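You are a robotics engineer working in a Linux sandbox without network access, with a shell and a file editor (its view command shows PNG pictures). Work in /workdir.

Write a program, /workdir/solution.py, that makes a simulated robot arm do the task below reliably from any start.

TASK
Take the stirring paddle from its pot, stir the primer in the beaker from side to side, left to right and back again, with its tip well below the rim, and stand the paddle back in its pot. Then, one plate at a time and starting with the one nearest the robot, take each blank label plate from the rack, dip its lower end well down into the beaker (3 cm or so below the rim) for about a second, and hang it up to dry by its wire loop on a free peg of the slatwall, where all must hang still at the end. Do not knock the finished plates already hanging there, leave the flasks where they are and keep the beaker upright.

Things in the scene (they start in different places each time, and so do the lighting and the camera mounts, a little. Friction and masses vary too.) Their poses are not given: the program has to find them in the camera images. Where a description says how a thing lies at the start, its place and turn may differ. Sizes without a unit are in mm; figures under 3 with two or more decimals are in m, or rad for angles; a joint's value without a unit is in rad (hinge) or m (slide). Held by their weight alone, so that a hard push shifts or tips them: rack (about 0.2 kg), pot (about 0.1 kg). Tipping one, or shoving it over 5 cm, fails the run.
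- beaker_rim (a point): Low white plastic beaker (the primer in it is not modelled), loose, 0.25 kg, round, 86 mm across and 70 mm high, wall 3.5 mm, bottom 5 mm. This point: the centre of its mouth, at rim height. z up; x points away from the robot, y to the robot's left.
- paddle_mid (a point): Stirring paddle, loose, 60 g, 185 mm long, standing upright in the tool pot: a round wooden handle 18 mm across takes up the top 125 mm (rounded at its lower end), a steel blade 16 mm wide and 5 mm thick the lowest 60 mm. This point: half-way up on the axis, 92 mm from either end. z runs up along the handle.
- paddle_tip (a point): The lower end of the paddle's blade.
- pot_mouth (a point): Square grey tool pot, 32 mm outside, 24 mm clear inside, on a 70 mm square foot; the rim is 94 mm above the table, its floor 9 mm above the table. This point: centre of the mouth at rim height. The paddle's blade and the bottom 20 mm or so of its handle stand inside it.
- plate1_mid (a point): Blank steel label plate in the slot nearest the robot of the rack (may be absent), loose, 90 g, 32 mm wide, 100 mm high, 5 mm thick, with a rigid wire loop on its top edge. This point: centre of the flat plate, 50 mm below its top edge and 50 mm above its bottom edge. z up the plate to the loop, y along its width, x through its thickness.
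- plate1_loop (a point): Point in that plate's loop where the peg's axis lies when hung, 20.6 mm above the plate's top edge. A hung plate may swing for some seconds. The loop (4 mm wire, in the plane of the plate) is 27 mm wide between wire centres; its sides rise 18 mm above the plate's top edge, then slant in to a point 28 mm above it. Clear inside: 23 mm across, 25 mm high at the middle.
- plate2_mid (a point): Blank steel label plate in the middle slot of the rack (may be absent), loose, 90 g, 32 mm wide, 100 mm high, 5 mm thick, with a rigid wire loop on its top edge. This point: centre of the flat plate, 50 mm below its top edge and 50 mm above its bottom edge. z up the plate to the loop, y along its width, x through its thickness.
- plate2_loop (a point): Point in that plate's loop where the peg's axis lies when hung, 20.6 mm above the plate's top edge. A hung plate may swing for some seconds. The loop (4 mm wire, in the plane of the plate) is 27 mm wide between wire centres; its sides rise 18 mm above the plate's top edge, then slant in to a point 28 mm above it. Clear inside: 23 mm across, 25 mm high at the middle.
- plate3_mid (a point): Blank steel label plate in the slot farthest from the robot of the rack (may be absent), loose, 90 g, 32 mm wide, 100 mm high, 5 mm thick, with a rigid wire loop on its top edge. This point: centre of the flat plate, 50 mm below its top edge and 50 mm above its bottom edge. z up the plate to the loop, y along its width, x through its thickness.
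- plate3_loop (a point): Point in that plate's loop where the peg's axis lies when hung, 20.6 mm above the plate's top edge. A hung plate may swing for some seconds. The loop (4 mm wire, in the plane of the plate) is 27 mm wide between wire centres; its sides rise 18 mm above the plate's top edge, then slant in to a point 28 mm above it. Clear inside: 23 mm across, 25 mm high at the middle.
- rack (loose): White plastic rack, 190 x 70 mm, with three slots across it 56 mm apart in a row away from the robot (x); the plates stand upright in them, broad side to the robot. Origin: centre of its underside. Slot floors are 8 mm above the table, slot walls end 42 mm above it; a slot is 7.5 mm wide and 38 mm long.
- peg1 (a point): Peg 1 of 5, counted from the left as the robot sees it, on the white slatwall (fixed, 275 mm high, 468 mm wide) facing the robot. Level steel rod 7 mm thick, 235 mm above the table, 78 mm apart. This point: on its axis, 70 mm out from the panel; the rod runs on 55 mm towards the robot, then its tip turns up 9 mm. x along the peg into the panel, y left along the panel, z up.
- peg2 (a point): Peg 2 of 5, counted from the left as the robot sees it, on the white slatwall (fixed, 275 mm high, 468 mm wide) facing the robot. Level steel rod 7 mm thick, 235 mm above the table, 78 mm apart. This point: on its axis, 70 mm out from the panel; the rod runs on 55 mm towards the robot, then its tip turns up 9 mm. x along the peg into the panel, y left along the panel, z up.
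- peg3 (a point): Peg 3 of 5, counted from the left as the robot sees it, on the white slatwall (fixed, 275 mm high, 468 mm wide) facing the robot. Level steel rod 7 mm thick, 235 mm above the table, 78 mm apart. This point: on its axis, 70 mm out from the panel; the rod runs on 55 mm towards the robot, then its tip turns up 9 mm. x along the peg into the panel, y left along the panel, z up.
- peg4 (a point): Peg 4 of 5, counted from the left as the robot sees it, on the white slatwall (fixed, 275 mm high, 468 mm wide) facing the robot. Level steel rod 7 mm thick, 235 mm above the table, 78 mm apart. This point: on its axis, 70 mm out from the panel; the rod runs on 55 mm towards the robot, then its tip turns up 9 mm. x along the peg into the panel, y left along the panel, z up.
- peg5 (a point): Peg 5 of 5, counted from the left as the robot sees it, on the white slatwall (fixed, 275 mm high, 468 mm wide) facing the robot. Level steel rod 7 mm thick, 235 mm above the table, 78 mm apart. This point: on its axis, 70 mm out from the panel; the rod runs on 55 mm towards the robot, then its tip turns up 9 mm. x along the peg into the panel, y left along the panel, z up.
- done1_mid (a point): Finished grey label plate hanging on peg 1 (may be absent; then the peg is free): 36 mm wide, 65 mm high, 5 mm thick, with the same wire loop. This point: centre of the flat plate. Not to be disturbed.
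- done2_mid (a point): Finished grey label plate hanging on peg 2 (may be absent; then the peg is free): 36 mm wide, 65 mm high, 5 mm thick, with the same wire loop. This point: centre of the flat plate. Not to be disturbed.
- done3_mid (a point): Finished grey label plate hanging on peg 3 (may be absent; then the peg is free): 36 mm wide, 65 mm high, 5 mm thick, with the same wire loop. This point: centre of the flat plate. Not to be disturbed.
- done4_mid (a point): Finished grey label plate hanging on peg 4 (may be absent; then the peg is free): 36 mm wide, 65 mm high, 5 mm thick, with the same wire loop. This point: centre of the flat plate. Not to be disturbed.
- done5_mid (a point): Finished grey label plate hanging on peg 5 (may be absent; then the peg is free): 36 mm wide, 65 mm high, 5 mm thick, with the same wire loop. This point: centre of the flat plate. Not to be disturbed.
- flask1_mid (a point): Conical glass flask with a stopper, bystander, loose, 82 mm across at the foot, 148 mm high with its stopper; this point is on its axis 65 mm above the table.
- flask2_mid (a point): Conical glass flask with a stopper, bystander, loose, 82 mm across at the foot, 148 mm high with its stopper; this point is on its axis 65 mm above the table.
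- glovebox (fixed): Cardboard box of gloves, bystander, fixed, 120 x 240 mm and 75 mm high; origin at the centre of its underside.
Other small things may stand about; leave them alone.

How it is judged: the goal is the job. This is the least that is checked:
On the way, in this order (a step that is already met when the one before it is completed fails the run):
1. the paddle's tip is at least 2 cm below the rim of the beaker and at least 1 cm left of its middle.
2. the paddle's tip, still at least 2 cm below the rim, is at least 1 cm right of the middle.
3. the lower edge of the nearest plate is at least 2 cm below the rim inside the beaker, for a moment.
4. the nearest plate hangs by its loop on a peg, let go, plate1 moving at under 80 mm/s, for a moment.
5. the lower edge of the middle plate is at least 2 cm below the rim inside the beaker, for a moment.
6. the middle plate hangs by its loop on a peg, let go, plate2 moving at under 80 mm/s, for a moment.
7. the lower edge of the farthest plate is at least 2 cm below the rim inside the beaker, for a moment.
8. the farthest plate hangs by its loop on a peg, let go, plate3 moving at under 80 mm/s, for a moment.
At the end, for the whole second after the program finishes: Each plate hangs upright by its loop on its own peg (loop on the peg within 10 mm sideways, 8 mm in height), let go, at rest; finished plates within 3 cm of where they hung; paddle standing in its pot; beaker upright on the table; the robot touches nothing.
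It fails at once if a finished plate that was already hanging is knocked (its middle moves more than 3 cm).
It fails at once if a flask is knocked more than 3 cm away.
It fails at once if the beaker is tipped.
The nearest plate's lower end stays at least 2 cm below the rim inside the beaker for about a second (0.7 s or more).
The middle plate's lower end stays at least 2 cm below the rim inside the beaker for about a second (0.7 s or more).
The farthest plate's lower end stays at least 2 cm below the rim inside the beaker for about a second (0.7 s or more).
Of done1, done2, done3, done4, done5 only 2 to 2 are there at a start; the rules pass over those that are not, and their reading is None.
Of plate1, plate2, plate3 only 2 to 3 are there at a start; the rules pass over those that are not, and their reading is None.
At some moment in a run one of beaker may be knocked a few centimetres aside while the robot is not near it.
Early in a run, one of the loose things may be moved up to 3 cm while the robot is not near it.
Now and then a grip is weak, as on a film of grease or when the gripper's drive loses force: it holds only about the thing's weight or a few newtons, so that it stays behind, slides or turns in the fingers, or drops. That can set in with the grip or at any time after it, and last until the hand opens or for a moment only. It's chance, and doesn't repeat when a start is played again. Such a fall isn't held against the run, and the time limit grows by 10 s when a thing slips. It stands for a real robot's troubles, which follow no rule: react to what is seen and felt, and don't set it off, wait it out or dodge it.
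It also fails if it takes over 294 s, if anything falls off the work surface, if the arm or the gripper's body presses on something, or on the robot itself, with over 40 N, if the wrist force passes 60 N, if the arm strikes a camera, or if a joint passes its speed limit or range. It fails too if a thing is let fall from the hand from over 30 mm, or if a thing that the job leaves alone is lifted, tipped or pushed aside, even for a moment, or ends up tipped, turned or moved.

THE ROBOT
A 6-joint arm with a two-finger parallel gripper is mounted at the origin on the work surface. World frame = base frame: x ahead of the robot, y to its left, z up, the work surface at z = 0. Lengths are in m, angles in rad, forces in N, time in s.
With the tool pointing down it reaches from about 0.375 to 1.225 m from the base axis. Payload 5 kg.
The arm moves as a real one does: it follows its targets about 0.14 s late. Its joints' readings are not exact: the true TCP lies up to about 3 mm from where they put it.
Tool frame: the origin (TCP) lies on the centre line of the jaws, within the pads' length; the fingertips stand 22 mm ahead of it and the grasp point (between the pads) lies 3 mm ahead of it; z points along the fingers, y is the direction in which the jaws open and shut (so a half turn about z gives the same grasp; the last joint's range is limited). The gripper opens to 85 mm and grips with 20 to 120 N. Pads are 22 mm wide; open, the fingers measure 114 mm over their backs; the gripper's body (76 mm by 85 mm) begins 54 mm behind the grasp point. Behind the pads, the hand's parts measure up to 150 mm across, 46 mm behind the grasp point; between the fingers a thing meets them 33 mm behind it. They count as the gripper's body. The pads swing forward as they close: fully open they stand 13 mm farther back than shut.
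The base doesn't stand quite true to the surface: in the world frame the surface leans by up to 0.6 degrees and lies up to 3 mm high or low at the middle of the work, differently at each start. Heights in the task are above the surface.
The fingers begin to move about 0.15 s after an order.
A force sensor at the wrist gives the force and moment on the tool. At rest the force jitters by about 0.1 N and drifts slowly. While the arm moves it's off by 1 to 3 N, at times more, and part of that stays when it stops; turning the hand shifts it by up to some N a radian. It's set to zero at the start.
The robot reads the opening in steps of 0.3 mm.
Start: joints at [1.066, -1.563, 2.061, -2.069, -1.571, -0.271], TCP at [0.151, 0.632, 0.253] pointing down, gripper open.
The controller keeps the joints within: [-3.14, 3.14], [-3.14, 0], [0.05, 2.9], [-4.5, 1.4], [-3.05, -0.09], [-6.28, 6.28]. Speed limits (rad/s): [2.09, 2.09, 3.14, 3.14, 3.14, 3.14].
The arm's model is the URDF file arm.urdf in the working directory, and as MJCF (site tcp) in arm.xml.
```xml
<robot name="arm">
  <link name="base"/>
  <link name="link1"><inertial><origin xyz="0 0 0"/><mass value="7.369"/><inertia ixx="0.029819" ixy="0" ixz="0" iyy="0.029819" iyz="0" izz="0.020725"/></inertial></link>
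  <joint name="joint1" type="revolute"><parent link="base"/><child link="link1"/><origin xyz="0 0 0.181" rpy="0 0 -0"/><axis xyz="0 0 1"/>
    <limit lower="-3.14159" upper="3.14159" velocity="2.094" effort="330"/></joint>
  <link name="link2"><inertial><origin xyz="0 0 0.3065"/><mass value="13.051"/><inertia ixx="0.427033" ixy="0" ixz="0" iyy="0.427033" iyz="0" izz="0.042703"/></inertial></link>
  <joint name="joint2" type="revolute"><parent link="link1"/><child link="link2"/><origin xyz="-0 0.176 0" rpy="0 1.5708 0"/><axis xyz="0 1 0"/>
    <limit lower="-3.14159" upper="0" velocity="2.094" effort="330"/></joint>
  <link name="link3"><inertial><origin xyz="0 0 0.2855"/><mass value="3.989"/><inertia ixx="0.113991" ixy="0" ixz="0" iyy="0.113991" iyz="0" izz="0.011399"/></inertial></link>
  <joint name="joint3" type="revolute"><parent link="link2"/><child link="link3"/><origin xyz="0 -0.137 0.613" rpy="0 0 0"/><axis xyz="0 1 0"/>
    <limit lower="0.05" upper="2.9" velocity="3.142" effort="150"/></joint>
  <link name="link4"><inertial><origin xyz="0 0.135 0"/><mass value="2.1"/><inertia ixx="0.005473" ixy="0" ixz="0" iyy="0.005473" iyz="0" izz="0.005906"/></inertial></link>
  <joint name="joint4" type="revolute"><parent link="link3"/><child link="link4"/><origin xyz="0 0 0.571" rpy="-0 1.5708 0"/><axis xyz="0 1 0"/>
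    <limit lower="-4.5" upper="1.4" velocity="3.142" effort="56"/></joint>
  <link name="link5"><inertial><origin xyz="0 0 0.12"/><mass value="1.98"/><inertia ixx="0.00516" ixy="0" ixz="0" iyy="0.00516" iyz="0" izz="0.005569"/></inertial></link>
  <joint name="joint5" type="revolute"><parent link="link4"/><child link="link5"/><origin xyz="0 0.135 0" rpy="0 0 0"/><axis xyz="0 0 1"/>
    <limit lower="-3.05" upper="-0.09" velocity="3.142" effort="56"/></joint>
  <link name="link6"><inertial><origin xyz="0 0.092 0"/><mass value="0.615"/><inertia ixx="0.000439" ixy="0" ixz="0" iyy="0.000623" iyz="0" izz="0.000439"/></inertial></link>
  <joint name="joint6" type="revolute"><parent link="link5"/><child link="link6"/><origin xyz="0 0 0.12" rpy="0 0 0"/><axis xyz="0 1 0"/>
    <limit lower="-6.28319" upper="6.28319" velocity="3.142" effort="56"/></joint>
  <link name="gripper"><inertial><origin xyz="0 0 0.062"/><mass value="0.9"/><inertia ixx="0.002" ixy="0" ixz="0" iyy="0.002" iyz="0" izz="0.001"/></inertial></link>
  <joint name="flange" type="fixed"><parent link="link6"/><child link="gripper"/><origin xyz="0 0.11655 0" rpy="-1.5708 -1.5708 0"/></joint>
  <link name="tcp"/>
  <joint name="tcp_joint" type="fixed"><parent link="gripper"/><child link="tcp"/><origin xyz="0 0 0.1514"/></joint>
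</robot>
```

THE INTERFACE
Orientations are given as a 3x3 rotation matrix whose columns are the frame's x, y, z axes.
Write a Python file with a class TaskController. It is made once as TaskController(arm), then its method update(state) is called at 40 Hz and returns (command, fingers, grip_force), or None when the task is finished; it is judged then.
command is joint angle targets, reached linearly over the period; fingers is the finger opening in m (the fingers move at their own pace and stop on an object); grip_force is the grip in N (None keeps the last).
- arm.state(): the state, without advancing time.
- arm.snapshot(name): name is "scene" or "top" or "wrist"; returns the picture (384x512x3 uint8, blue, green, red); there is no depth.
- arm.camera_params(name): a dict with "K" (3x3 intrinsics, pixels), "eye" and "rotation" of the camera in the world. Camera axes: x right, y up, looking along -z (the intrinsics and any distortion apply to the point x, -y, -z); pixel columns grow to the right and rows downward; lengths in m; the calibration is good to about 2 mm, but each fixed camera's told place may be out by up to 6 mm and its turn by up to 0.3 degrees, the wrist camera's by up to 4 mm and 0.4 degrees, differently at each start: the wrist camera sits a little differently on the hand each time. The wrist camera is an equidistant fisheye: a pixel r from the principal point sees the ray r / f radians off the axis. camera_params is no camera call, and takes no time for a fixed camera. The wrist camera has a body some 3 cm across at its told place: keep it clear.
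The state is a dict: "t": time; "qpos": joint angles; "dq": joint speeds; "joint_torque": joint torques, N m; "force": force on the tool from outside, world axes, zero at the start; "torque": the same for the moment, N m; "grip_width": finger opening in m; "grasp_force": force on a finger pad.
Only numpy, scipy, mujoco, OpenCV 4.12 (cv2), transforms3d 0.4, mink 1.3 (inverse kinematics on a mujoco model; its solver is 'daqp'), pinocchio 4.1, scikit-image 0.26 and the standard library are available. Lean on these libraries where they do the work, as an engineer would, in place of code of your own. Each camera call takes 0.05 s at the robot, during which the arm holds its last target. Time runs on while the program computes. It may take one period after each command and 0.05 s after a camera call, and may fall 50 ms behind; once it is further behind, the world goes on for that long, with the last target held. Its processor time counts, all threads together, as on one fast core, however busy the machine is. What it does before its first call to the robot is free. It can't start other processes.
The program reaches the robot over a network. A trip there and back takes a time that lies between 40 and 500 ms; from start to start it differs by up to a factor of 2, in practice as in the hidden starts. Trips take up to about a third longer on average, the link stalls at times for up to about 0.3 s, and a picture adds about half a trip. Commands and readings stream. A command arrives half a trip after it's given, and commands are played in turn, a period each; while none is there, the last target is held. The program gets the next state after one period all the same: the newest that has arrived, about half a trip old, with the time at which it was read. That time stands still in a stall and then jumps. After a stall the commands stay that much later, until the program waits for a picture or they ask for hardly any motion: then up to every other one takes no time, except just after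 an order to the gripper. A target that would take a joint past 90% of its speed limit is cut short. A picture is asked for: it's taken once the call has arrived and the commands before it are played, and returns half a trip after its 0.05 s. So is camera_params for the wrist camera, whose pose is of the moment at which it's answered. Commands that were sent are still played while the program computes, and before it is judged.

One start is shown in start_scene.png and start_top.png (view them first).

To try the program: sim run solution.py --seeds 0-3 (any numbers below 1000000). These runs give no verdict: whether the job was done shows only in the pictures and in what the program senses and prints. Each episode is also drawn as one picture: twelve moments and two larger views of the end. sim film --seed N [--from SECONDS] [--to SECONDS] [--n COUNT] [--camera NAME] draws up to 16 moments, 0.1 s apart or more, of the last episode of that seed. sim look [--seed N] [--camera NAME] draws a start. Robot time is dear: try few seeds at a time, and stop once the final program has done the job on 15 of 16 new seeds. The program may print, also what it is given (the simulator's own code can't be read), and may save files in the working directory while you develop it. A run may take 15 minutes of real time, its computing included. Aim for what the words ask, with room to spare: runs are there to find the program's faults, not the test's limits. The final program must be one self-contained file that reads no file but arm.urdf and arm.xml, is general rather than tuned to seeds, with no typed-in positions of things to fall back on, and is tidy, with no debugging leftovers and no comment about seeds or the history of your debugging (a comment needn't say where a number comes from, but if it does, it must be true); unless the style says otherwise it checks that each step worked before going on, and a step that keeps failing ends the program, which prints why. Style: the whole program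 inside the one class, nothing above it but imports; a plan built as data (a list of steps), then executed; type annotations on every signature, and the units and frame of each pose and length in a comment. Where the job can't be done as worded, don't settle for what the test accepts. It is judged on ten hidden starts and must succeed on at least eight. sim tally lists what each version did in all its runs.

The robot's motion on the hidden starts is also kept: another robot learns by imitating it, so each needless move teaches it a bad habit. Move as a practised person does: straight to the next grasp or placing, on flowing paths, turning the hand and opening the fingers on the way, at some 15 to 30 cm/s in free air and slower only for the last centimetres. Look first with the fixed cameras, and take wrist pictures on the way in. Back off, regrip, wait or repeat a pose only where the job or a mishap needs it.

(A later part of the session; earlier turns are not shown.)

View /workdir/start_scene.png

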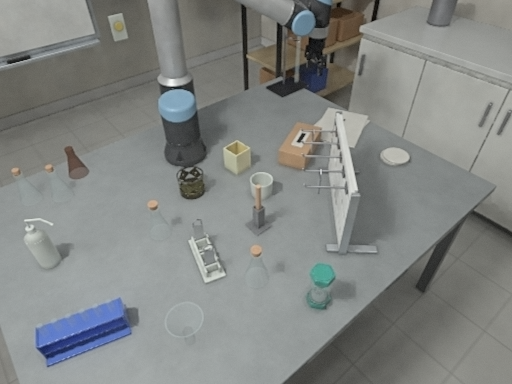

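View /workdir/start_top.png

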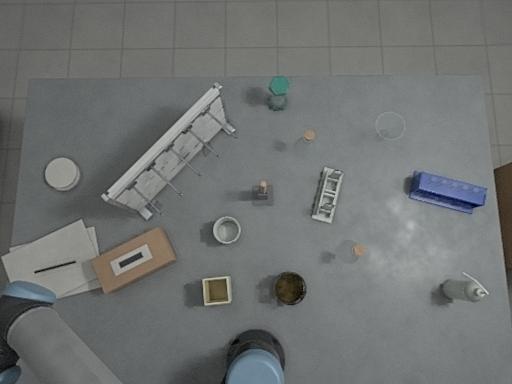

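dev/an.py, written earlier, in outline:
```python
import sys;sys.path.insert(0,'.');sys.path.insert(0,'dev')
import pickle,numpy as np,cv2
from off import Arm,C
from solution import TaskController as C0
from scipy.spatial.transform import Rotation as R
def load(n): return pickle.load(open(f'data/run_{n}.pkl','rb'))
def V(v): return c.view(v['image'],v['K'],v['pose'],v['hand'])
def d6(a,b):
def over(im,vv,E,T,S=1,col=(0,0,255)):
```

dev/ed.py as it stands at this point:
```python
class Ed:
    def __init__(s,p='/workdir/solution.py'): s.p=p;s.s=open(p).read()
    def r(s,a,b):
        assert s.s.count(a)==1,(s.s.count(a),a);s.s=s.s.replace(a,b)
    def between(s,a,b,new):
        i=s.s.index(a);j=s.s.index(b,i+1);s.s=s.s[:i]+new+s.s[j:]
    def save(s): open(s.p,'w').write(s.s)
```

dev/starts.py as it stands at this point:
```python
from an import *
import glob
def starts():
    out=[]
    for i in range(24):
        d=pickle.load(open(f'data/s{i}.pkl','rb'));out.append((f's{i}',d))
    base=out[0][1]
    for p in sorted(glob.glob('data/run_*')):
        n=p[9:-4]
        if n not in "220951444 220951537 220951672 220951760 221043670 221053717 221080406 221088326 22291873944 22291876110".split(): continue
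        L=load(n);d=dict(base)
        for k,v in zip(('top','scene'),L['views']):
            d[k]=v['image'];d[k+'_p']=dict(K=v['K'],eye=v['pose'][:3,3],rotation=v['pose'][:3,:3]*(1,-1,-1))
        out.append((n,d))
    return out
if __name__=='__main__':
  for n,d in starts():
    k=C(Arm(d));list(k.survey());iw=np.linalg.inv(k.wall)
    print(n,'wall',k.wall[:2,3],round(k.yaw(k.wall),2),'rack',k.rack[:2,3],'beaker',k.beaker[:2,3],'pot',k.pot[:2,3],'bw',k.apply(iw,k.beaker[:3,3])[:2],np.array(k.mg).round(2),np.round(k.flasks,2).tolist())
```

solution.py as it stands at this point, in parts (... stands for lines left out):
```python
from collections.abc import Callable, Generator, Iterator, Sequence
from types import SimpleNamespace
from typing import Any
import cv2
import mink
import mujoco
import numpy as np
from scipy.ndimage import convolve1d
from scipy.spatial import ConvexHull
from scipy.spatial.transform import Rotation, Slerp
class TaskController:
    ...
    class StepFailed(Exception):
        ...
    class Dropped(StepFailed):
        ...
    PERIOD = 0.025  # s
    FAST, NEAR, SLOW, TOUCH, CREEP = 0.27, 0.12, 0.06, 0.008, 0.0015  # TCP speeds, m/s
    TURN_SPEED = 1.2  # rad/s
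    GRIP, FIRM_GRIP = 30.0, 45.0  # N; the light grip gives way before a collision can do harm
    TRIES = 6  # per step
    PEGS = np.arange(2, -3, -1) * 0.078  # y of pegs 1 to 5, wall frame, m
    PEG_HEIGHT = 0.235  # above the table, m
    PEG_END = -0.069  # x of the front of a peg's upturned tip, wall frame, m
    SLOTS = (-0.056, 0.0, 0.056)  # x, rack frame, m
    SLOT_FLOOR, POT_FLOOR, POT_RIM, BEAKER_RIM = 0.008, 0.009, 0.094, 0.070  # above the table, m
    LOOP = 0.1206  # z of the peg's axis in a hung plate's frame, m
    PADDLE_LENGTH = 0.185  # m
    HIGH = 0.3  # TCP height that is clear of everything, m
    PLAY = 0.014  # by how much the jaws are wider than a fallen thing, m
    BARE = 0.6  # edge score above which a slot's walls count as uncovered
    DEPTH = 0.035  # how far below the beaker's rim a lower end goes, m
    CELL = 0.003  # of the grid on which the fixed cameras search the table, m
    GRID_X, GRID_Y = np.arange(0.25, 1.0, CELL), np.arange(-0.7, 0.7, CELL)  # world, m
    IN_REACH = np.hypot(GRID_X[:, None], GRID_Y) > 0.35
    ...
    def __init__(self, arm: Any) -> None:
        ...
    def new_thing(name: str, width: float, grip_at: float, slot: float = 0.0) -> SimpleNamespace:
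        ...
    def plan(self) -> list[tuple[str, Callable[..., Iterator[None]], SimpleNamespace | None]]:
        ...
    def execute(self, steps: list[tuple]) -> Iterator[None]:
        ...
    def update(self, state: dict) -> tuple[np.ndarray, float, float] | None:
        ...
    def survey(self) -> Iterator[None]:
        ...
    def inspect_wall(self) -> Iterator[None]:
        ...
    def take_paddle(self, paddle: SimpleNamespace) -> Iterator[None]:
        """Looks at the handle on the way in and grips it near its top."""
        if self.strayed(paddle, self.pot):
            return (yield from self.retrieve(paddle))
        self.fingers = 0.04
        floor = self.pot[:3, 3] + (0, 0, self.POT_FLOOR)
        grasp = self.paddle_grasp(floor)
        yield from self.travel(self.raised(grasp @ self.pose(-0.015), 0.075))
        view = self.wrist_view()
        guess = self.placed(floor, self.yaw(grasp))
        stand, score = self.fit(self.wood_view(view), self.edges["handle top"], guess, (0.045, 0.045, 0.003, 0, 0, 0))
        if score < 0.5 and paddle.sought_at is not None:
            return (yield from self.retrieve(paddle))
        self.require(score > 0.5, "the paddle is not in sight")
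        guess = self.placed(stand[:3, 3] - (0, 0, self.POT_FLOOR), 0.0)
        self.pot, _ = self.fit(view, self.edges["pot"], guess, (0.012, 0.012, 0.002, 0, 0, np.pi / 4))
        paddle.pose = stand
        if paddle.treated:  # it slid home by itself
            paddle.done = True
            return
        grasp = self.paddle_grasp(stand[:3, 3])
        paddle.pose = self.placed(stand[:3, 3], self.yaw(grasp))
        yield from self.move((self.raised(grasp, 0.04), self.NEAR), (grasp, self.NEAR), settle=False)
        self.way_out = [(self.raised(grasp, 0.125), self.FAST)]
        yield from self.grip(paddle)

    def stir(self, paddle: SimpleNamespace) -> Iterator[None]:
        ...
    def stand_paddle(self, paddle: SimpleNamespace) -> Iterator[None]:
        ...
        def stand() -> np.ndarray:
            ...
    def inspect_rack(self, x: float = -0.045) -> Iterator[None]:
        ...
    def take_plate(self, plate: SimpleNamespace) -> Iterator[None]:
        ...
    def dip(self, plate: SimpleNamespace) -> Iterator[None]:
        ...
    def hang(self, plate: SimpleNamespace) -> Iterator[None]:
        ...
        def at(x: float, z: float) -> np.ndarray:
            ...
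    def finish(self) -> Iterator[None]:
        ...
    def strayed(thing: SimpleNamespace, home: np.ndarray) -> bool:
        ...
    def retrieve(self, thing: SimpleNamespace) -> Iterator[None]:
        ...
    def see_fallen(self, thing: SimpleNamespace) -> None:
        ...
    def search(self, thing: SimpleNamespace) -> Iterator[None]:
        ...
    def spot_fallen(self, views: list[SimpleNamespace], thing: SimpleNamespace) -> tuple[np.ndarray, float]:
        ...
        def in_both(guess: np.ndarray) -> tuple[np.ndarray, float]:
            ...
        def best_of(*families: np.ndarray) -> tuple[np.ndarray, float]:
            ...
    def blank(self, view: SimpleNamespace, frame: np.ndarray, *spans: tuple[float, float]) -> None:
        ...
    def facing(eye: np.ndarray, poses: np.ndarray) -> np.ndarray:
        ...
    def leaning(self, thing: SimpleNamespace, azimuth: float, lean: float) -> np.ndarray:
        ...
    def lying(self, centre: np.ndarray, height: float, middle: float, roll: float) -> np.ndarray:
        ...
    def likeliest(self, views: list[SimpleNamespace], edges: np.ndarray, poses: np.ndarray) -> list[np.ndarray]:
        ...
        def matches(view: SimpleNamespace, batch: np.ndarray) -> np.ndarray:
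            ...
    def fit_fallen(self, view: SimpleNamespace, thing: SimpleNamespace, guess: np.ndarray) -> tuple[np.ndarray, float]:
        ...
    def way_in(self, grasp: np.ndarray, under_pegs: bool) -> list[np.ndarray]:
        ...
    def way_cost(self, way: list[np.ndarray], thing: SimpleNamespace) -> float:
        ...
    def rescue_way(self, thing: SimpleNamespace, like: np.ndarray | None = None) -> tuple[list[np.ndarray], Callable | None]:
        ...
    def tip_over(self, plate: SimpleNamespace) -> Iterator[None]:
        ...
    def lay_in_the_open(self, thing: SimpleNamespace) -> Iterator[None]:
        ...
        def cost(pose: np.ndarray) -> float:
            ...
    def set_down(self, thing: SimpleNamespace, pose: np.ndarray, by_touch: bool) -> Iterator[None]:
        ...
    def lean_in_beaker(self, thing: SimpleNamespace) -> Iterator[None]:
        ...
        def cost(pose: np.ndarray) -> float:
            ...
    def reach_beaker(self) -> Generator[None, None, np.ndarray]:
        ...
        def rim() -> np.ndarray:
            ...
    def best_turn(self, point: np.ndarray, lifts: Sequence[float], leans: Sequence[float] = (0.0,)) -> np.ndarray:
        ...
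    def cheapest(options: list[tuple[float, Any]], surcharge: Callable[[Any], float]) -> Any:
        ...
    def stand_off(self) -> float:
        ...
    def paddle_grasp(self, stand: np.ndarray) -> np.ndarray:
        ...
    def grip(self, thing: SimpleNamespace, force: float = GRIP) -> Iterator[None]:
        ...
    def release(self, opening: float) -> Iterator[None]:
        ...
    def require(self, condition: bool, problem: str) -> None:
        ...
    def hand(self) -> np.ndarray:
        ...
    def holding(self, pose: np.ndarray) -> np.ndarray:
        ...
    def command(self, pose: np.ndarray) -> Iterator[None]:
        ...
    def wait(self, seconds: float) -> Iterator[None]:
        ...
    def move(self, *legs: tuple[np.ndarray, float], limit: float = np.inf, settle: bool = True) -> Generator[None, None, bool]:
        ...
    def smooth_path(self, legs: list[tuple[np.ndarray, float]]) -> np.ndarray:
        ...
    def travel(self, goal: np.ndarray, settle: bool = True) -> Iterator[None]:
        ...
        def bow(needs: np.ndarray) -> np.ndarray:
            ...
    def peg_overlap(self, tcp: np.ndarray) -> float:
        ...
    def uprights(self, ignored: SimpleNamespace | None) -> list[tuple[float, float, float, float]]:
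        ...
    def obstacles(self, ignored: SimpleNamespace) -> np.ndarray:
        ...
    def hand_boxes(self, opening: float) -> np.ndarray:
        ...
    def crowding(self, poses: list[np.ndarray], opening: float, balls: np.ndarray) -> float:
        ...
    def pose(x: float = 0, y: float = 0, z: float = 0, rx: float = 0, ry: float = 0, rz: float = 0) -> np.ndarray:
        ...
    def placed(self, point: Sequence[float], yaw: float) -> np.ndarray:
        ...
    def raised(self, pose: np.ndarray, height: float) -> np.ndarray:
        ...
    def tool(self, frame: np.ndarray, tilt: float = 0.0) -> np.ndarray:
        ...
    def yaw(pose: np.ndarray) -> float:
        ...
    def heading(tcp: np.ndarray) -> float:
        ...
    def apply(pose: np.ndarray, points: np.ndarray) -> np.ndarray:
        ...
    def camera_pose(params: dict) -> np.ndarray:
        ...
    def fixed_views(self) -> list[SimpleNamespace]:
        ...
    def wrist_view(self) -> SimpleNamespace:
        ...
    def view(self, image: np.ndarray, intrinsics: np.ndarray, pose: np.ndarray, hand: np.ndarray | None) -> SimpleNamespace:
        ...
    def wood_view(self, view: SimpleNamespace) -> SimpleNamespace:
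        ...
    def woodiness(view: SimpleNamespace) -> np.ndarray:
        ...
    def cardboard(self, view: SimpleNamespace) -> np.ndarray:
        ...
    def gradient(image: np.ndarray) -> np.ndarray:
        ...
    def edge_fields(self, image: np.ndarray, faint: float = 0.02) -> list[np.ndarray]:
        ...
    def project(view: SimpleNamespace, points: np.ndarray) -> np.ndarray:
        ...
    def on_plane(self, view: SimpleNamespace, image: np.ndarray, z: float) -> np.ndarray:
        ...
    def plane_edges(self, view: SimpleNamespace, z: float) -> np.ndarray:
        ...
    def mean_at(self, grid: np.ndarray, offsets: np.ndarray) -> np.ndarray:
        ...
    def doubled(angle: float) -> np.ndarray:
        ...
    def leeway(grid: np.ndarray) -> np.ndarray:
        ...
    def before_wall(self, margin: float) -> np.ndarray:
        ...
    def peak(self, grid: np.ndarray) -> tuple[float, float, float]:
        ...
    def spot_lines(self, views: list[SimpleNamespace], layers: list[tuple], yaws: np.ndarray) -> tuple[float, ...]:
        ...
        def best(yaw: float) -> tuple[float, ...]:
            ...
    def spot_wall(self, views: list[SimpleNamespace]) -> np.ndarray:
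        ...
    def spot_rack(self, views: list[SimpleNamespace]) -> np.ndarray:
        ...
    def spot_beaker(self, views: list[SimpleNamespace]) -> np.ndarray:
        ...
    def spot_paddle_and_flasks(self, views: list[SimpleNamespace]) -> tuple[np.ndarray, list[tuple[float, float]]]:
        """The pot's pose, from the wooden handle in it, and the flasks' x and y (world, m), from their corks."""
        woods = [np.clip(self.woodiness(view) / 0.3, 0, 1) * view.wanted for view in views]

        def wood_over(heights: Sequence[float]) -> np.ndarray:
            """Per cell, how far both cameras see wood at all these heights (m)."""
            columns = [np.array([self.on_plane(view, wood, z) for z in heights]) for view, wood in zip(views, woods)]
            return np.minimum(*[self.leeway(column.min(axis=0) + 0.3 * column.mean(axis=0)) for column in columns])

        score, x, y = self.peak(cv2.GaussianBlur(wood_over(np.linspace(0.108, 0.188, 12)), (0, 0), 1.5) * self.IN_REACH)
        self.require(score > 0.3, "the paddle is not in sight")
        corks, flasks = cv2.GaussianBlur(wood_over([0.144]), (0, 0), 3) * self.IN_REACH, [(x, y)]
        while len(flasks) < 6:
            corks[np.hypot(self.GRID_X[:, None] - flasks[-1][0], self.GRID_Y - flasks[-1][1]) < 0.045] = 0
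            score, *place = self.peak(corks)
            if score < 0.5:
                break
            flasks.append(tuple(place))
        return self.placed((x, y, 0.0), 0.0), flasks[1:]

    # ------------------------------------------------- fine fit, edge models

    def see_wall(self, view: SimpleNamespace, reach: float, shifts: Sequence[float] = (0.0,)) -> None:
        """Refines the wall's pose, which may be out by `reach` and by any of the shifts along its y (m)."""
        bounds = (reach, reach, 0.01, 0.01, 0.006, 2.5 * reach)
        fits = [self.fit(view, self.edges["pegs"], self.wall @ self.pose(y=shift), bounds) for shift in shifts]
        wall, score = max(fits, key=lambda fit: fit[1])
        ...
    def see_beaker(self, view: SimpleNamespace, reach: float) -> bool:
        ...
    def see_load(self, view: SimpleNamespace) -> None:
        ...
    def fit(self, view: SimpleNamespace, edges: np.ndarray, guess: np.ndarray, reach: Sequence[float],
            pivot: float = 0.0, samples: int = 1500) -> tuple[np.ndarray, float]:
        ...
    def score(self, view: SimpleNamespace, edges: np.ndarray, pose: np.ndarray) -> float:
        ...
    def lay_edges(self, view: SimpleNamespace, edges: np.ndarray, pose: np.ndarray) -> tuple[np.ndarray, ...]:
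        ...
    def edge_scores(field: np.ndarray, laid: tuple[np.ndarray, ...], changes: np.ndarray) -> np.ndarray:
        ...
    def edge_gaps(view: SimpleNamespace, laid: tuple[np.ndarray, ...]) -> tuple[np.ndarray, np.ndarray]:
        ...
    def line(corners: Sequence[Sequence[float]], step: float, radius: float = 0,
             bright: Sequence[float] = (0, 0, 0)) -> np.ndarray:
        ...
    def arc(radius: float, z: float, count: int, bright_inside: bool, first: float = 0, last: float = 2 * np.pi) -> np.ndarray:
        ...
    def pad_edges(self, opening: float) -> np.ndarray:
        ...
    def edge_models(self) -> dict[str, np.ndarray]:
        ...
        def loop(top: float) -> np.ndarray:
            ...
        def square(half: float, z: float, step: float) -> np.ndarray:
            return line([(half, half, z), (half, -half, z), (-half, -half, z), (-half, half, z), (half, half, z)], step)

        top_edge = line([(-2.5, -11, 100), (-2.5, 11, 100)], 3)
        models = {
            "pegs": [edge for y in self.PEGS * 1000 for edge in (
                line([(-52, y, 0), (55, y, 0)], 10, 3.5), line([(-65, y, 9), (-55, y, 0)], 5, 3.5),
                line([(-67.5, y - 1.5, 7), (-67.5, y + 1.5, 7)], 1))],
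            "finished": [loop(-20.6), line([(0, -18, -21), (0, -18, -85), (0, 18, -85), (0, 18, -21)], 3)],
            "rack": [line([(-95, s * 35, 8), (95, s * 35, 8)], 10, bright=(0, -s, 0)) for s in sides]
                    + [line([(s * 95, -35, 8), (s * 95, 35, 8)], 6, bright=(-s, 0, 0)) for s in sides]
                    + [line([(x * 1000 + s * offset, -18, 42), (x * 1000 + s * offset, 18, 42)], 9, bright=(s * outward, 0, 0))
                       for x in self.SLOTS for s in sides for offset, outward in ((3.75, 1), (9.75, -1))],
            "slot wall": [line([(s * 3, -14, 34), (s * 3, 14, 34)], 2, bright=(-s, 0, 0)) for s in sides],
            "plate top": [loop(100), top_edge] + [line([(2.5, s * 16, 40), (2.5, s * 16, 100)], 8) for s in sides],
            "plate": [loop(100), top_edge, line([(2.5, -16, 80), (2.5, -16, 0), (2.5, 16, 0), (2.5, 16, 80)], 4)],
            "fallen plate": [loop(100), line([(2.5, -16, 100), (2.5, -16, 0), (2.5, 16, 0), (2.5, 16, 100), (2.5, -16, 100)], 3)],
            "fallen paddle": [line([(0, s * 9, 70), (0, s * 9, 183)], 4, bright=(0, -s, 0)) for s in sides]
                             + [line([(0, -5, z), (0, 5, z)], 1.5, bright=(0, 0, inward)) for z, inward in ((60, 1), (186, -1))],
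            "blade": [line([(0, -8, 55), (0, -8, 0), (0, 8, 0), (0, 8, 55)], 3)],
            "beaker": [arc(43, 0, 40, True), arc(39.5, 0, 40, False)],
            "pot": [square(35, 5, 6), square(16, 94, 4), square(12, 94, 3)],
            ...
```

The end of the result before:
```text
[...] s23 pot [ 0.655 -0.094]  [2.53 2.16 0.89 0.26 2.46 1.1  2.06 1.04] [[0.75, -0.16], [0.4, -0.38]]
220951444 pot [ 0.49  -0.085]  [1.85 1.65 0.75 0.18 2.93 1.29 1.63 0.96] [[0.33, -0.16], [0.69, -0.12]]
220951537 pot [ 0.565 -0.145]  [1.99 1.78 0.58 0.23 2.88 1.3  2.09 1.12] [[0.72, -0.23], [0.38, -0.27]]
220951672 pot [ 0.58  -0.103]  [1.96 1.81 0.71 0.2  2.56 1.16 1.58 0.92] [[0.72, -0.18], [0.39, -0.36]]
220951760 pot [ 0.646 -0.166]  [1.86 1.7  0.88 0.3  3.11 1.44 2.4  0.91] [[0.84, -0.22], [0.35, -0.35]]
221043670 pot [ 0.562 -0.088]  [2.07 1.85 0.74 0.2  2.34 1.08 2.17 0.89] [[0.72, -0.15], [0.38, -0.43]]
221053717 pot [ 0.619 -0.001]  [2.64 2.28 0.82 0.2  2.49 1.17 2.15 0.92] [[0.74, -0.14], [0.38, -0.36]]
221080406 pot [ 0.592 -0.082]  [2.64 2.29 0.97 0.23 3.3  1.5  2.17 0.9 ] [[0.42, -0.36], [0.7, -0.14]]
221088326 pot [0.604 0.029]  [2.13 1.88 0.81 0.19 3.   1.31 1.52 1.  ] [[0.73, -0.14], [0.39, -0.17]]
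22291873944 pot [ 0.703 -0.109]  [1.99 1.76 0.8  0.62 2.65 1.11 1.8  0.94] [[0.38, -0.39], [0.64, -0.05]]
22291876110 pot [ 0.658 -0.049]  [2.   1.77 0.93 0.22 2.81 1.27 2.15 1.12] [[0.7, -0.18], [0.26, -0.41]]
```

```bash
cd /workdir; python - <<'E'
import sys;sys.path.insert(0,'dev')
from an import *
L=load(22291873944);vs=[V(v) for v in L['views'][:2]];ims=[]
for v,l in zip(vs,L['views']):
    w=np.clip(c.woodiness(v)/.3,0,1);S=8
    u=c.project(v,np.array([.67,-.08,.14])).astype(int)
    for im in (l['image'],cv2.cvtColor(np.uint8(w*255),cv2.COLOR_GRAY2BGR)):
        im=cv2.resize(im,None,fx=S,fy=S,interpolation=cv2.INTER_NEAREST)
        for (x,y),col in(((.703,-.109),(0,0,255)),((.64,-.05),(0,255,0))):
            for p in c.project(v,np.array([(x,y,z) for z in np.linspace(.108,.188,12)])): cv2.circle(im,tuple(np.int32((p+.5)*S).tolist()),2,col,-1)
        ims.append(im[(u[1]-30)*S:(u[1]+30)*S,(u[0]-25)*S:(u[0]+25)*S])
cv2.imwrite('pics/z.png',np.hstack(ims))
E
```

View /workdir/pics/z.png

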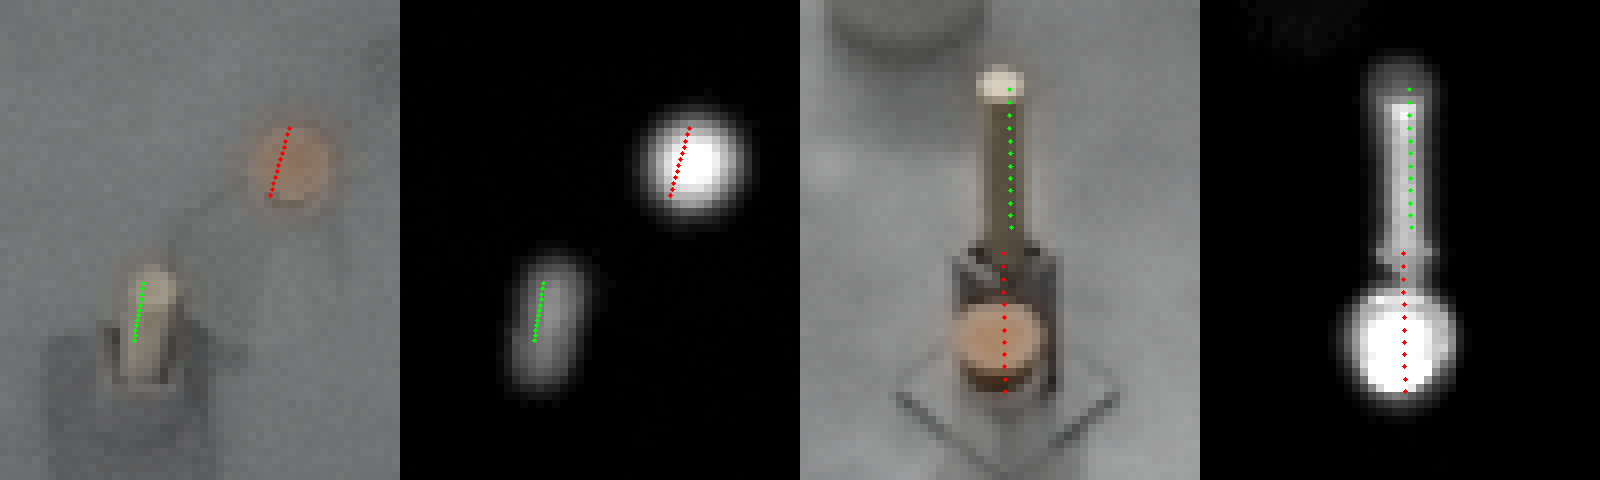

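```bash
cd /workdir/dev && python - <<'E'
from ed import Ed
e=Ed()
e.between("        woods = [np.clip(","    # ------------------------------------------------- fine fit",'''        woods = [np.clip(self.woodiness(view) / 0.3, 0, 1) * view.wanted for view in views]
        # From the top, a cork is wider than the handle.
        wide = cv2.morphologyEx(woods[0], cv2.MORPH_OPEN, cv2.getStructuringElement(cv2.MORPH_ELLIPSE, (9, 9)))
        slim = np.maximum(woods[0] - cv2.dilate(wide, np.ones((5, 5))), 0)

        def wood_over(images: list[np.ndarray], heights: Sequence[float], blur: float) -> np.ndarray:
            """Per cell, how far both cameras see wood at all these heights (m)."""
            columns = [np.array([self.on_plane(view, image, z) for z in heights]) for view, image in zip(views, images)]
            both = np.minimum(*[self.leeway(column.min(axis=0) + 0.3 * column.mean(axis=0)) for column in columns])
            return cv2.GaussianBlur(both, (0, 0), blur) * self.IN_REACH

        handles = wood_over([(woods[0] + slim) / 2, woods[1]], np.linspace(0.108, 0.188, 12), 1.5)
        score, x, y = self.peak(handles)
        self.require(score > 0.25, "the paddle is not in sight")
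        corks, flasks = wood_over(woods, [0.144], 3), [(x, y)]
        while len(flasks) < 6:
            corks[np.hypot(self.GRID_X[:, None] - flasks[-1][0], self.GRID_Y - flasks[-1][1]) < 0.045] = 0
            score, *place = self.peak(corks)
            if score < 0.4:
                break
            flasks.append(tuple(place))
        return self.placed((x, y, 0.0), 0.0), flasks[1:]

''')
e.save()
E
cd ..; python dev/starts.py | sed 's/wall.*pot/pot/; s/bw \[[^]]*\]//'; python - <<'E'
import sys;sys.path.insert(0,'dev')
from an import *
import glob
print(sorted(round(f['score'],2) for p in glob.glob('data/run_*') for f in load(p[9:-4])['fits'] if f['name']=='handle top')[:14])
E
```

```text
s0 pot [ 0.613 -0.013]  [2.56 2.14 0.62 0.2  2.58 1.34 1.88 0.9 ] [[0.68, -0.14], [0.39, -0.27]]
s1 pot [ 0.58  -0.037]  [2.34 1.96 0.75 0.16 2.9  1.46 2.3  0.96] [[0.36, -0.3], [0.71, -0.14]]
s2 pot [ 0.619 -0.178]  [2.54 2.2  0.83 0.3  3.58 1.72 2.36 1.  ] [[0.42, -0.38], [0.79, -0.26]]
s3 pot [0.538 0.008]  [2.84 2.41 0.66 0.18 3.07 1.42 2.08 0.82] [[0.7, -0.1], [0.38, -0.31]]
s4 pot [ 0.592 -0.013]  [2.08 1.87 0.81 0.17 3.23 1.7  2.04 1.1 ] [[0.72, -0.15], [0.31, -0.33]]
s5 pot [ 0.613 -0.145]  [2.57 2.13 0.66 0.22 3.34 1.61 2.38 1.02] [[0.73, -0.18], [0.3, -0.44]]
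s6 pot [ 0.586 -0.055]  [2.77 2.35 0.86 0.19 2.58 1.26 2.26 0.93] [[0.73, -0.12], [0.39, -0.33]]
s7 pot [ 0.622 -0.049]  [1.73 1.59 0.61 0.18 2.82 1.18 1.75 0.95] [[0.39, -0.29], [0.71, -0.14]]
s8 pot [ 0.622 -0.016]  [1.85 1.66 0.72 0.17 2.93 1.29 2.26 0.96] [[0.69, -0.13], [0.39, -0.33]]
s9 pot [ 0.571 -0.079]  [2.84 2.34 0.59 0.22 3.53 1.67 2.25 0.9 ] [[0.25, -0.43], [0.74, -0.15]]
s10 pot [ 0.595 -0.073]  [2.06 1.87 0.71 0.19 2.89 1.28 1.87 0.81] [[0.42, -0.44], [0.73, -0.13]]
s11 pot [ 0.616 -0.031]  [1.82 1.58 0.68 0.21 2.68 1.49 2.24 1.17] [[0.71, -0.12], [0.36, -0.31]]
s12 pot [ 0.505 -0.031]  [2.77 2.29 0.64 0.18 3.08 1.4  2.25 0.87] [[0.34, -0.29], [0.72, -0.08]]
s13 pot [ 0.592 -0.136]  [1.93 1.78 0.74 0.29 2.88 1.13 2.25 0.95] [[0.79, -0.18], [0.36, -0.26]]
s14 pot [ 0.592 -0.172]  [2.82 2.4  0.51 0.29 2.57 1.13 1.99 0.83] [[0.81, -0.24], [0.38, -0.44]]
s15 pot [ 0.526 -0.133]  [2.38 2.16 0.53 0.2  2.66 1.13 2.1  0.89] [[0.73, -0.16], [0.37, -0.3]]
s16 pot [ 0.535 -0.19 ]  [1.76 1.65 0.78 0.18 2.75 1.12 2.3  0.89] [[0.68, -0.14], [0.34, -0.34]]
s17 pot [ 0.532 -0.064]  [2.48 2.08 0.59 0.18 2.67 1.64 2.01 0.9 ] [[0.66, -0.11], [0.34, -0.32]]
s18 pot [ 0.589 -0.028]  [2.1  1.82 0.68 0.21 2.95 1.39 2.11 1.13] [[0.72, -0.12], [0.38, -0.29]]
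s19 pot [ 0.484 -0.151]  [1.74 1.63 0.74 0.23 2.92 1.29 2.24 0.82] [[0.4, -0.48], [0.83, -0.22]]
s20 pot [ 0.568 -0.061]  [2.03 1.85 0.66 0.19 2.88 1.28 2.12 1.05] [[0.67, -0.11]]
s21 pot [ 0.613 -0.04 ]  [2.67 2.28 0.54 0.21 2.25 1.16 2.24 0.83] [[0.4, -0.35], [0.71, -0.1]]
s22 pot [ 0.553 -0.013]  [2.64 2.25 0.65 0.19 2.92 1.23 2.01 0.91] [[0.68, -0.13], [0.33, -0.29]]
s23 pot [ 0.652 -0.094]  [2.53 2.16 0.8  0.26 2.46 1.1  2.06 1.04] [[0.75, -0.16], [0.4, -0.38]]
220951444 pot [ 0.49  -0.082]  [1.85 1.65 0.65 0.18 2.93 1.29 1.63 0.96] [[0.33, -0.16], [0.69, -0.12]]
220951537 pot [ 0.565 -0.142]  [1.99 1.78 0.46 0.21 2.88 1.3  2.09 1.12] [[0.72, -0.23], [0.38, -0.27]]
220951672 pot [ 0.577 -0.103]  [1.96 1.81 0.57 0.2  2.56 1.16 1.58 0.92] [[0.72, -0.18], [0.39, -0.36]]
220951760 pot [ 0.646 -0.166]  [1.86 1.7  0.74 0.29 3.11 1.44 2.4  0.91] [[0.84, -0.22], [0.35, -0.35]]
221043670 pot [ 0.559 -0.085]  [2.07 1.85 0.62 0.19 2.34 1.08 2.17 0.89] [[0.72, -0.15], [0.38, -0.43]]
221053717 pot [0.619 0.002]  [2.64 2.28 0.72 0.2  2.49 1.17 2.15 0.92] [[0.74, -0.14], [0.38, -0.36]]
221080406 pot [ 0.589 -0.082]  [2.64 2.29 0.85 0.23 3.3  1.5  2.17 0.9 ] [[0.42, -0.36], [0.7, -0.14]]
221088326 pot [0.601 0.029]  [2.13 1.88 0.69 0.19 3.   1.31 1.52 1.  ] [[0.73, -0.14], [0.39, -0.17]]
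22291873944 pot [ 0.637 -0.055]  [1.99 1.76 0.51 0.49 2.65 1.11 1.8  0.94] [[0.7, -0.11], [0.38, -0.39]]
22291876110 pot [ 0.658 -0.049]  [2.   1.77 0.74 0.22 2.81 1.27 2.15 1.12] [[0.7, -0.18], [0.26, -0.41]]
[0.54, 0.77, 0.78, 0.79, 0.8, 0.8, 0.8, 0.81, 0.81, 0.81, 0.81, 0.82, 0.82, 0.82]
```

```bash
cd /workdir/dev && python - <<'E'
from ed import Ed
e=Ed()
e.between("        # From the top, a cork is wider","        corks, flasks = wood_over",'''
        def wood_over(heights: Sequence[float], blur: float) -> np.ndarray:
            """Per cell, how far both cameras see wood at all these heights (m)."""
            columns = [np.array([self.on_plane(view, wood, z) for z in heights]) for view, wood in zip(views, woods)]
            both = np.minimum(*[self.leeway(column.min(axis=0) + 0.3 * column.mean(axis=0)) for column in columns])
            return cv2.GaussianBlur(both, (0, 0), blur) * self.IN_REACH

        # From the side a cork may line up with the handle, but from the top it is the wider of the two.
        wide = cv2.morphologyEx(woods[0], cv2.MORPH_OPEN, cv2.getStructuringElement(cv2.MORPH_ELLIPSE, (9, 9)))
        slim = 1 - self.on_plane(views[0], cv2.dilate(wide, np.ones((11, 11))), 0.144)
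        score, x, y = self.peak(wood_over(np.linspace(0.108, 0.188, 12), 1.5) * slim)
        self.require(score > 0.25, "the paddle is not in sight")
''')
e.r("wood_over(woods, [0.144], 3)","wood_over([0.144], 3)")
e.r('''        if score < 0.5 and paddle.sought_at is not None:
            return (yield from self.retrieve(paddle))
        self.require(score > 0.5, "the paddle is not in sight")
''','''        if score < 0.62:
            if paddle.sought_at is not None:
                return (yield from self.retrieve(paddle))
            # This may be a flask's cork; then the paddle is among the things taken for flasks.
            self.flasks.append(tuple(self.pot[:2, 3]))
            self.pot = self.placed((*self.flasks.pop(0), 0.0), 0.0)
            self.way_out = [(self.raised(self.target, self.HIGH - self.target[2, 3]), self.FAST)]
            raise self.StepFailed("the paddle is not in sight")
''')
e.save()
E
cd ..; python dev/starts.py | sed 's/wall.*pot/pot/; s/bw \[[^]]*\]//'; python - <<'E'
import sys;sys.path.insert(0,'dev')
from starts import *
S=dict(starts());d=S['s20'];k=C(Arm(d));vs=k.fixed_views();k.pk=[];k.spot_paddle_and_flasks(vs);print(k.pk)
cv2.imwrite('pics/z.png',np.hstack([d['top'],d['scene']]))
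E
```

View /workdir/pics/z.png

```text
s0 pot [ 0.616 -0.016]  [2.56 2.14 0.52 0.08 2.58 1.34 1.88 0.9 ] [[0.68, -0.14], [0.39, -0.27]]
s1 pot [ 0.577 -0.034]  [2.34 1.96 0.54 0.1  2.9  1.46 2.3  0.96] [[0.36, -0.3], [0.71, -0.14]]
s2 pot [ 0.619 -0.178]  [2.54 2.2  0.71 0.12 3.58 1.72 2.36 1.  ] [[0.42, -0.38], [0.79, -0.26]]
s3 pot [0.538 0.008]  [2.84 2.41 0.61 0.16 3.07 1.42 2.08 0.82] [[0.7, -0.1], [0.38, -0.31]]
s4 pot [ 0.595 -0.013]  [2.08 1.87 0.7  0.12 3.23 1.7  2.04 1.1 ] [[0.72, -0.15], [0.31, -0.33]]
s5 pot [ 0.616 -0.148]  [2.57 2.13 0.6  0.17 3.34 1.61 2.38 1.02] [[0.73, -0.18], [0.3, -0.44]]
s6 pot [ 0.589 -0.055]  [2.77 2.35 0.79 0.1  2.58 1.26 2.26 0.93] [[0.73, -0.12], [0.39, -0.33]]
s7 pot [ 0.622 -0.049]  [1.73 1.59 0.57 0.2  2.82 1.18 1.75 0.95] [[0.39, -0.29], [0.71, -0.14]]
s8 pot [ 0.625 -0.016]  [1.85 1.66 0.61 0.19 2.93 1.29 2.26 0.96] [[0.69, -0.13], [0.39, -0.33]]
s9 pot [ 0.568 -0.079]  [2.84 2.34 0.57 0.1  3.53 1.67 2.25 0.9 ] [[0.25, -0.43], [0.74, -0.15]]
s10 pot [ 0.598 -0.073]  [2.06 1.87 0.59 0.2  2.89 1.28 1.87 0.81] [[0.42, -0.44], [0.73, -0.13]]
s11 pot [ 0.616 -0.031]  [1.82 1.58 0.63 0.15 2.68 1.49 2.24 1.17] [[0.71, -0.12], [0.36, -0.31]]
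s12 pot [ 0.505 -0.031]  [2.77 2.29 0.61 0.17 3.08 1.4  2.25 0.87] [[0.34, -0.29], [0.72, -0.08]]
s13 pot [ 0.595 -0.136]  [1.93 1.78 0.71 0.16 2.88 1.13 2.25 0.95] [[0.79, -0.18], [0.36, -0.26]]
s14 pot [ 0.592 -0.172]  [2.82 2.4  0.51 0.12 2.57 1.13 1.99 0.83] [[0.81, -0.24], [0.38, -0.44]]
s15 pot [ 0.526 -0.136]  [2.38 2.16 0.52 0.09 2.66 1.13 2.1  0.89] [[0.73, -0.16], [0.37, -0.3]]
s16 pot [ 0.535 -0.19 ]  [1.76 1.65 0.73 0.13 2.75 1.12 2.3  0.89] [[0.68, -0.14], [0.34, -0.34]]
s17 pot [ 0.535 -0.067]  [2.48 2.08 0.54 0.13 2.67 1.64 2.01 0.9 ] [[0.66, -0.11], [0.34, -0.32]]
s18 pot [ 0.592 -0.028]  [2.1  1.82 0.64 0.19 2.95 1.39 2.11 1.13] [[0.72, -0.12], [0.38, -0.29]]
s19 pot [ 0.484 -0.154]  [1.74 1.63 0.67 0.14 2.92 1.29 2.24 0.82] [[0.4, -0.48], [0.83, -0.22]]
s20 pot [ 0.571 -0.061]  [2.03 1.85 0.6  0.13 2.88 1.28 2.12 1.05] [[0.67, -0.11]]
s21 pot [ 0.613 -0.04 ]  [2.67 2.28 0.54 0.13 2.25 1.16 2.24 0.83] [[0.4, -0.35], [0.71, -0.1]]
s22 pot [ 0.553 -0.013]  [2.64 2.25 0.63 0.16 2.92 1.23 2.01 0.91] [[0.68, -0.13], [0.33, -0.29]]
s23 pot [ 0.655 -0.094]  [2.53 2.16 0.75 0.16 2.46 1.1  2.06 1.04] [[0.75, -0.16], [0.4, -0.38]]
220951444 pot [ 0.49  -0.085]  [1.85 1.65 0.63 0.1  2.93 1.29 1.63 0.96] [[0.33, -0.16], [0.69, -0.12]]
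220951537 pot [ 0.565 -0.145]  [1.99 1.78 0.39 0.11 2.88 1.3  2.09 1.12] [[0.72, -0.23], [0.38, -0.27]]
220951672 pot [ 0.58  -0.103]  [1.96 1.81 0.54 0.1  2.56 1.16 1.58 0.92] [[0.72, -0.18], [0.39, -0.36]]
220951760 pot [ 0.646 -0.166]  [1.86 1.7  0.66 0.14 3.11 1.44 2.4  0.91] [[0.84, -0.22], [0.35, -0.35]]
221043670 pot [ 0.562 -0.088]  [2.07 1.85 0.58 0.16 2.34 1.08 2.17 0.89] [[0.72, -0.15], [0.38, -0.43]]
221053717 pot [ 0.619 -0.001]  [2.64 2.28 0.66 0.09 2.49 1.17 2.15 0.92] [[0.74, -0.14], [0.38, -0.36]]
221080406 pot [ 0.592 -0.082]  [2.64 2.29 0.77 0.18 3.3  1.5  2.17 0.9 ] [[0.42, -0.36], [0.7, -0.14]]
221088326 pot [0.604 0.029]  [2.13 1.88 0.63 0.09 3.   1.31 1.52 1.  ] [[0.73, -0.14], [0.39, -0.17]]
22291873944 pot [ 0.64  -0.055]  [1.99 1.76 0.52 0.3  2.65 1.11 1.8  0.94] [[0.7, -0.11], [0.38, -0.39]]
22291876110 pot [ 0.658 -0.049]  [2.   1.77 0.66 0.12 2.81 1.27 2.15 1.12] [[0.7, -0.18], [0.26, -0.41]]
[(0.5962605476379395, np.float32(0.12696962)), (1.221487283706665, np.float32(0.22245777)), (0.22245776653289795, np.float32(0.19392073))]
```

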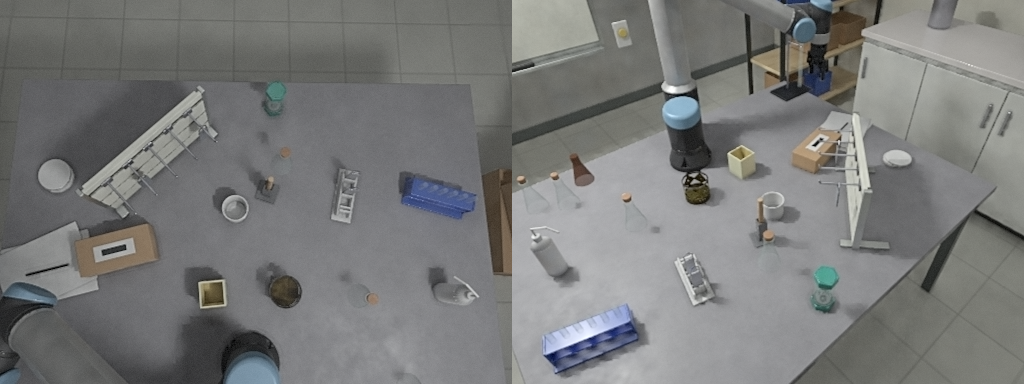

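```bash
cd /workdir/dev && python - <<'E'
from ed import Ed
e=Ed()
e.r("(0, 0), blur) * self.IN_REACH","(0, 0), blur)")
e.r("1.5) * slim)","1.5) * slim * self.IN_REACH)")
e.r('score > 0.25, "the paddle is not','score > 0.2, "the paddle is not')
e.r('''            # This may be a flask's cork; then the paddle is among the things taken for flasks.
            self.flasks.append(tuple(self.pot[:2, 3]))
            self.pot = self.placed((*self.flasks.pop(0), 0.0), 0.0)
''','''            # This may be a flask's cork; then the paddle is what was taken for the flask nearest to it.
            here = tuple(self.pot[:2, 3])
            there, *others = sorted(self.flasks, key=lambda flask: np.linalg.norm(np.subtract(flask, here))) or [here]
            self.pot, self.flasks = self.placed((*there, 0.0), 0.0), [here, *others]
''')
e.save()
E
cd ..; pyflakes solution.py; python dev/starts.py | sed 's/wall.*pot/pot/; s/bw \[[^]]*\]//' | tail -12; sim run solution.py --seeds 400-407
```

```text
s22 pot [ 0.553 -0.013]  [2.64 2.25 0.63 0.16 2.92 1.23 2.01 0.91] [[0.25, 0.1], [0.68, -0.13], [0.33, -0.29]]
s23 pot [ 0.655 -0.094]  [2.53 2.16 0.75 0.16 2.46 1.1  2.06 1.04] [[0.75, -0.16], [0.4, -0.38], [0.25, -0.14], [0.28, -0.11]]
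220951444 pot [ 0.49  -0.085]  [1.85 1.65 0.63 0.1  2.93 1.29 1.63 0.96] [[0.25, 0.1], [0.33, -0.16], [0.69, -0.12]]
220951537 pot [ 0.565 -0.145]  [1.99 1.78 0.39 0.11 2.88 1.3  2.09 1.12] [[0.25, 0.1], [0.72, -0.23], [0.38, -0.27]]
220951672 pot [ 0.58  -0.103]  [1.96 1.81 0.54 0.1  2.56 1.16 1.58 0.92] [[0.72, -0.18], [0.39, -0.36], [0.25, -0.14], [0.27, -0.1]]
220951760 pot [ 0.646 -0.166]  [1.86 1.7  0.66 0.14 3.11 1.44 2.4  0.91] [[0.84, -0.22], [0.35, -0.35]]
221043670 pot [ 0.562 -0.088]  [2.07 1.85 0.58 0.16 2.34 1.08 2.17 0.89] [[0.25, 0.1], [0.72, -0.15], [0.38, -0.43]]
221053717 pot [ 0.619 -0.001]  [2.64 2.28 0.66 0.09 2.49 1.17 2.15 0.92] [[0.74, -0.14], [0.38, -0.36], [0.27, -0.11]]
221080406 pot [ 0.592 -0.082]  [2.64 2.29 0.77 0.18 3.3  1.5  2.17 0.9 ] [[0.25, 0.1], [0.42, -0.36], [0.7, -0.14], [0.27, -0.12]]
221088326 pot [0.604 0.029]  [2.13 1.88 0.63 0.09 3.   1.31 1.52 1.  ] [[0.25, 0.1], [0.73, -0.14], [0.39, -0.17]]
22291873944 pot [ 0.64  -0.055]  [1.99 1.76 0.52 0.3  2.65 1.11 1.8  0.94] [[0.7, -0.11], [0.38, -0.39]]
22291876110 pot [ 0.658 -0.049]  [2.   1.77 0.66 0.12 2.81 1.27 2.15 1.12] [[0.7, -0.18], [0.26, -0.41]]
seed 400: ran (62.69 s, 1.0 s of it while the program computed)
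  peaks (forces smoothed over 0.04 s; joint_speed as a share of its limit): {'wrist_N': 12.5, 'joint_speed': 0.46}
  printed:
    47.7 s: could not dip plate 3: the plate slipped out of the fingers
    61.4 s: done, 3 plates hung.
seed 401: ran (46.46 s, 0.86 s of it while the program computed)
  peaks (forces smoothed over 0.04 s; joint_speed as a share of its limit): {'wrist_N': 13.65, 'joint_speed': 0.42}
  printed:
    45.1 s: done, 2 plates hung.
seed 402: ran (46.98 s, 0.97 s of it while the program computed)
  peaks (forces smoothed over 0.04 s; joint_speed as a share of its limit): {'wrist_N': 11.9, 'joint_speed': 0.45}
  printed:
    45.7 s: done, 2 plates hung.
seed 403: ran (46.25 s, 1.23 s of it while the program computed)
  peaks (forces smoothed over 0.04 s; joint_speed as a share of its limit): {'wrist_N': 25.24, 'joint_speed': 0.6}
  printed:
    44.9 s: done, 2 plates hung.
seed 404: ran (51.67 s, 0.78 s of it while the program computed)
  peaks (forces smoothed over 0.04 s; joint_speed as a share of its limit): {'wrist_N': 12.51, 'joint_speed': 0.44}
  printed:
    20.9 s: could not dip plate 2: the plate slipped out of the fingers
    50.3 s: done, 2 plates hung.
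seed 405: ran (45.23 s, 0.98 s of it while the program computed)
  peaks (forces smoothed over 0.04 s; joint_speed as a share of its limit): {'wrist_N': 12.5, 'joint_speed': 0.44}
  printed:
    43.9 s: done, 2 plates hung.
seed 406: ran (63.1 s, 1.02 s of it while the program computed)
  peaks (forces smoothed over 0.04 s; joint_speed as a share of its limit): {'wrist_N': 18.29, 'joint_speed': 0.47}
  printed:
    61.8 s: done, 3 plates hung.
seed 407: ran (62.93 s, 0.9 s of it while the program computed)
  peaks (forces smoothed over 0.04 s; joint_speed as a share of its limit): {'wrist_N': 12.9, 'joint_speed': 0.49}
  printed:
    61.6 s: done, 3 plates hung.
seed 400 drawn, picture: /workdir/pics/film_97_400.png
seed 401 drawn, picture: /workdir/pics/film_97_401.png
seed 402 drawn, picture: /workdir/pics/film_97_402.png
seed 403 drawn, picture: /workdir/pics/film_97_403.png
seed 404 drawn, picture: /workdir/pics/film_97_404.png
seed 405 drawn, picture: /workdir/pics/film_97_405.png
seed 406 drawn, picture: /workdir/pics/film_97_406.png
seed 407 drawn, picture: /workdir/pics/film_97_407.png
8 run
```

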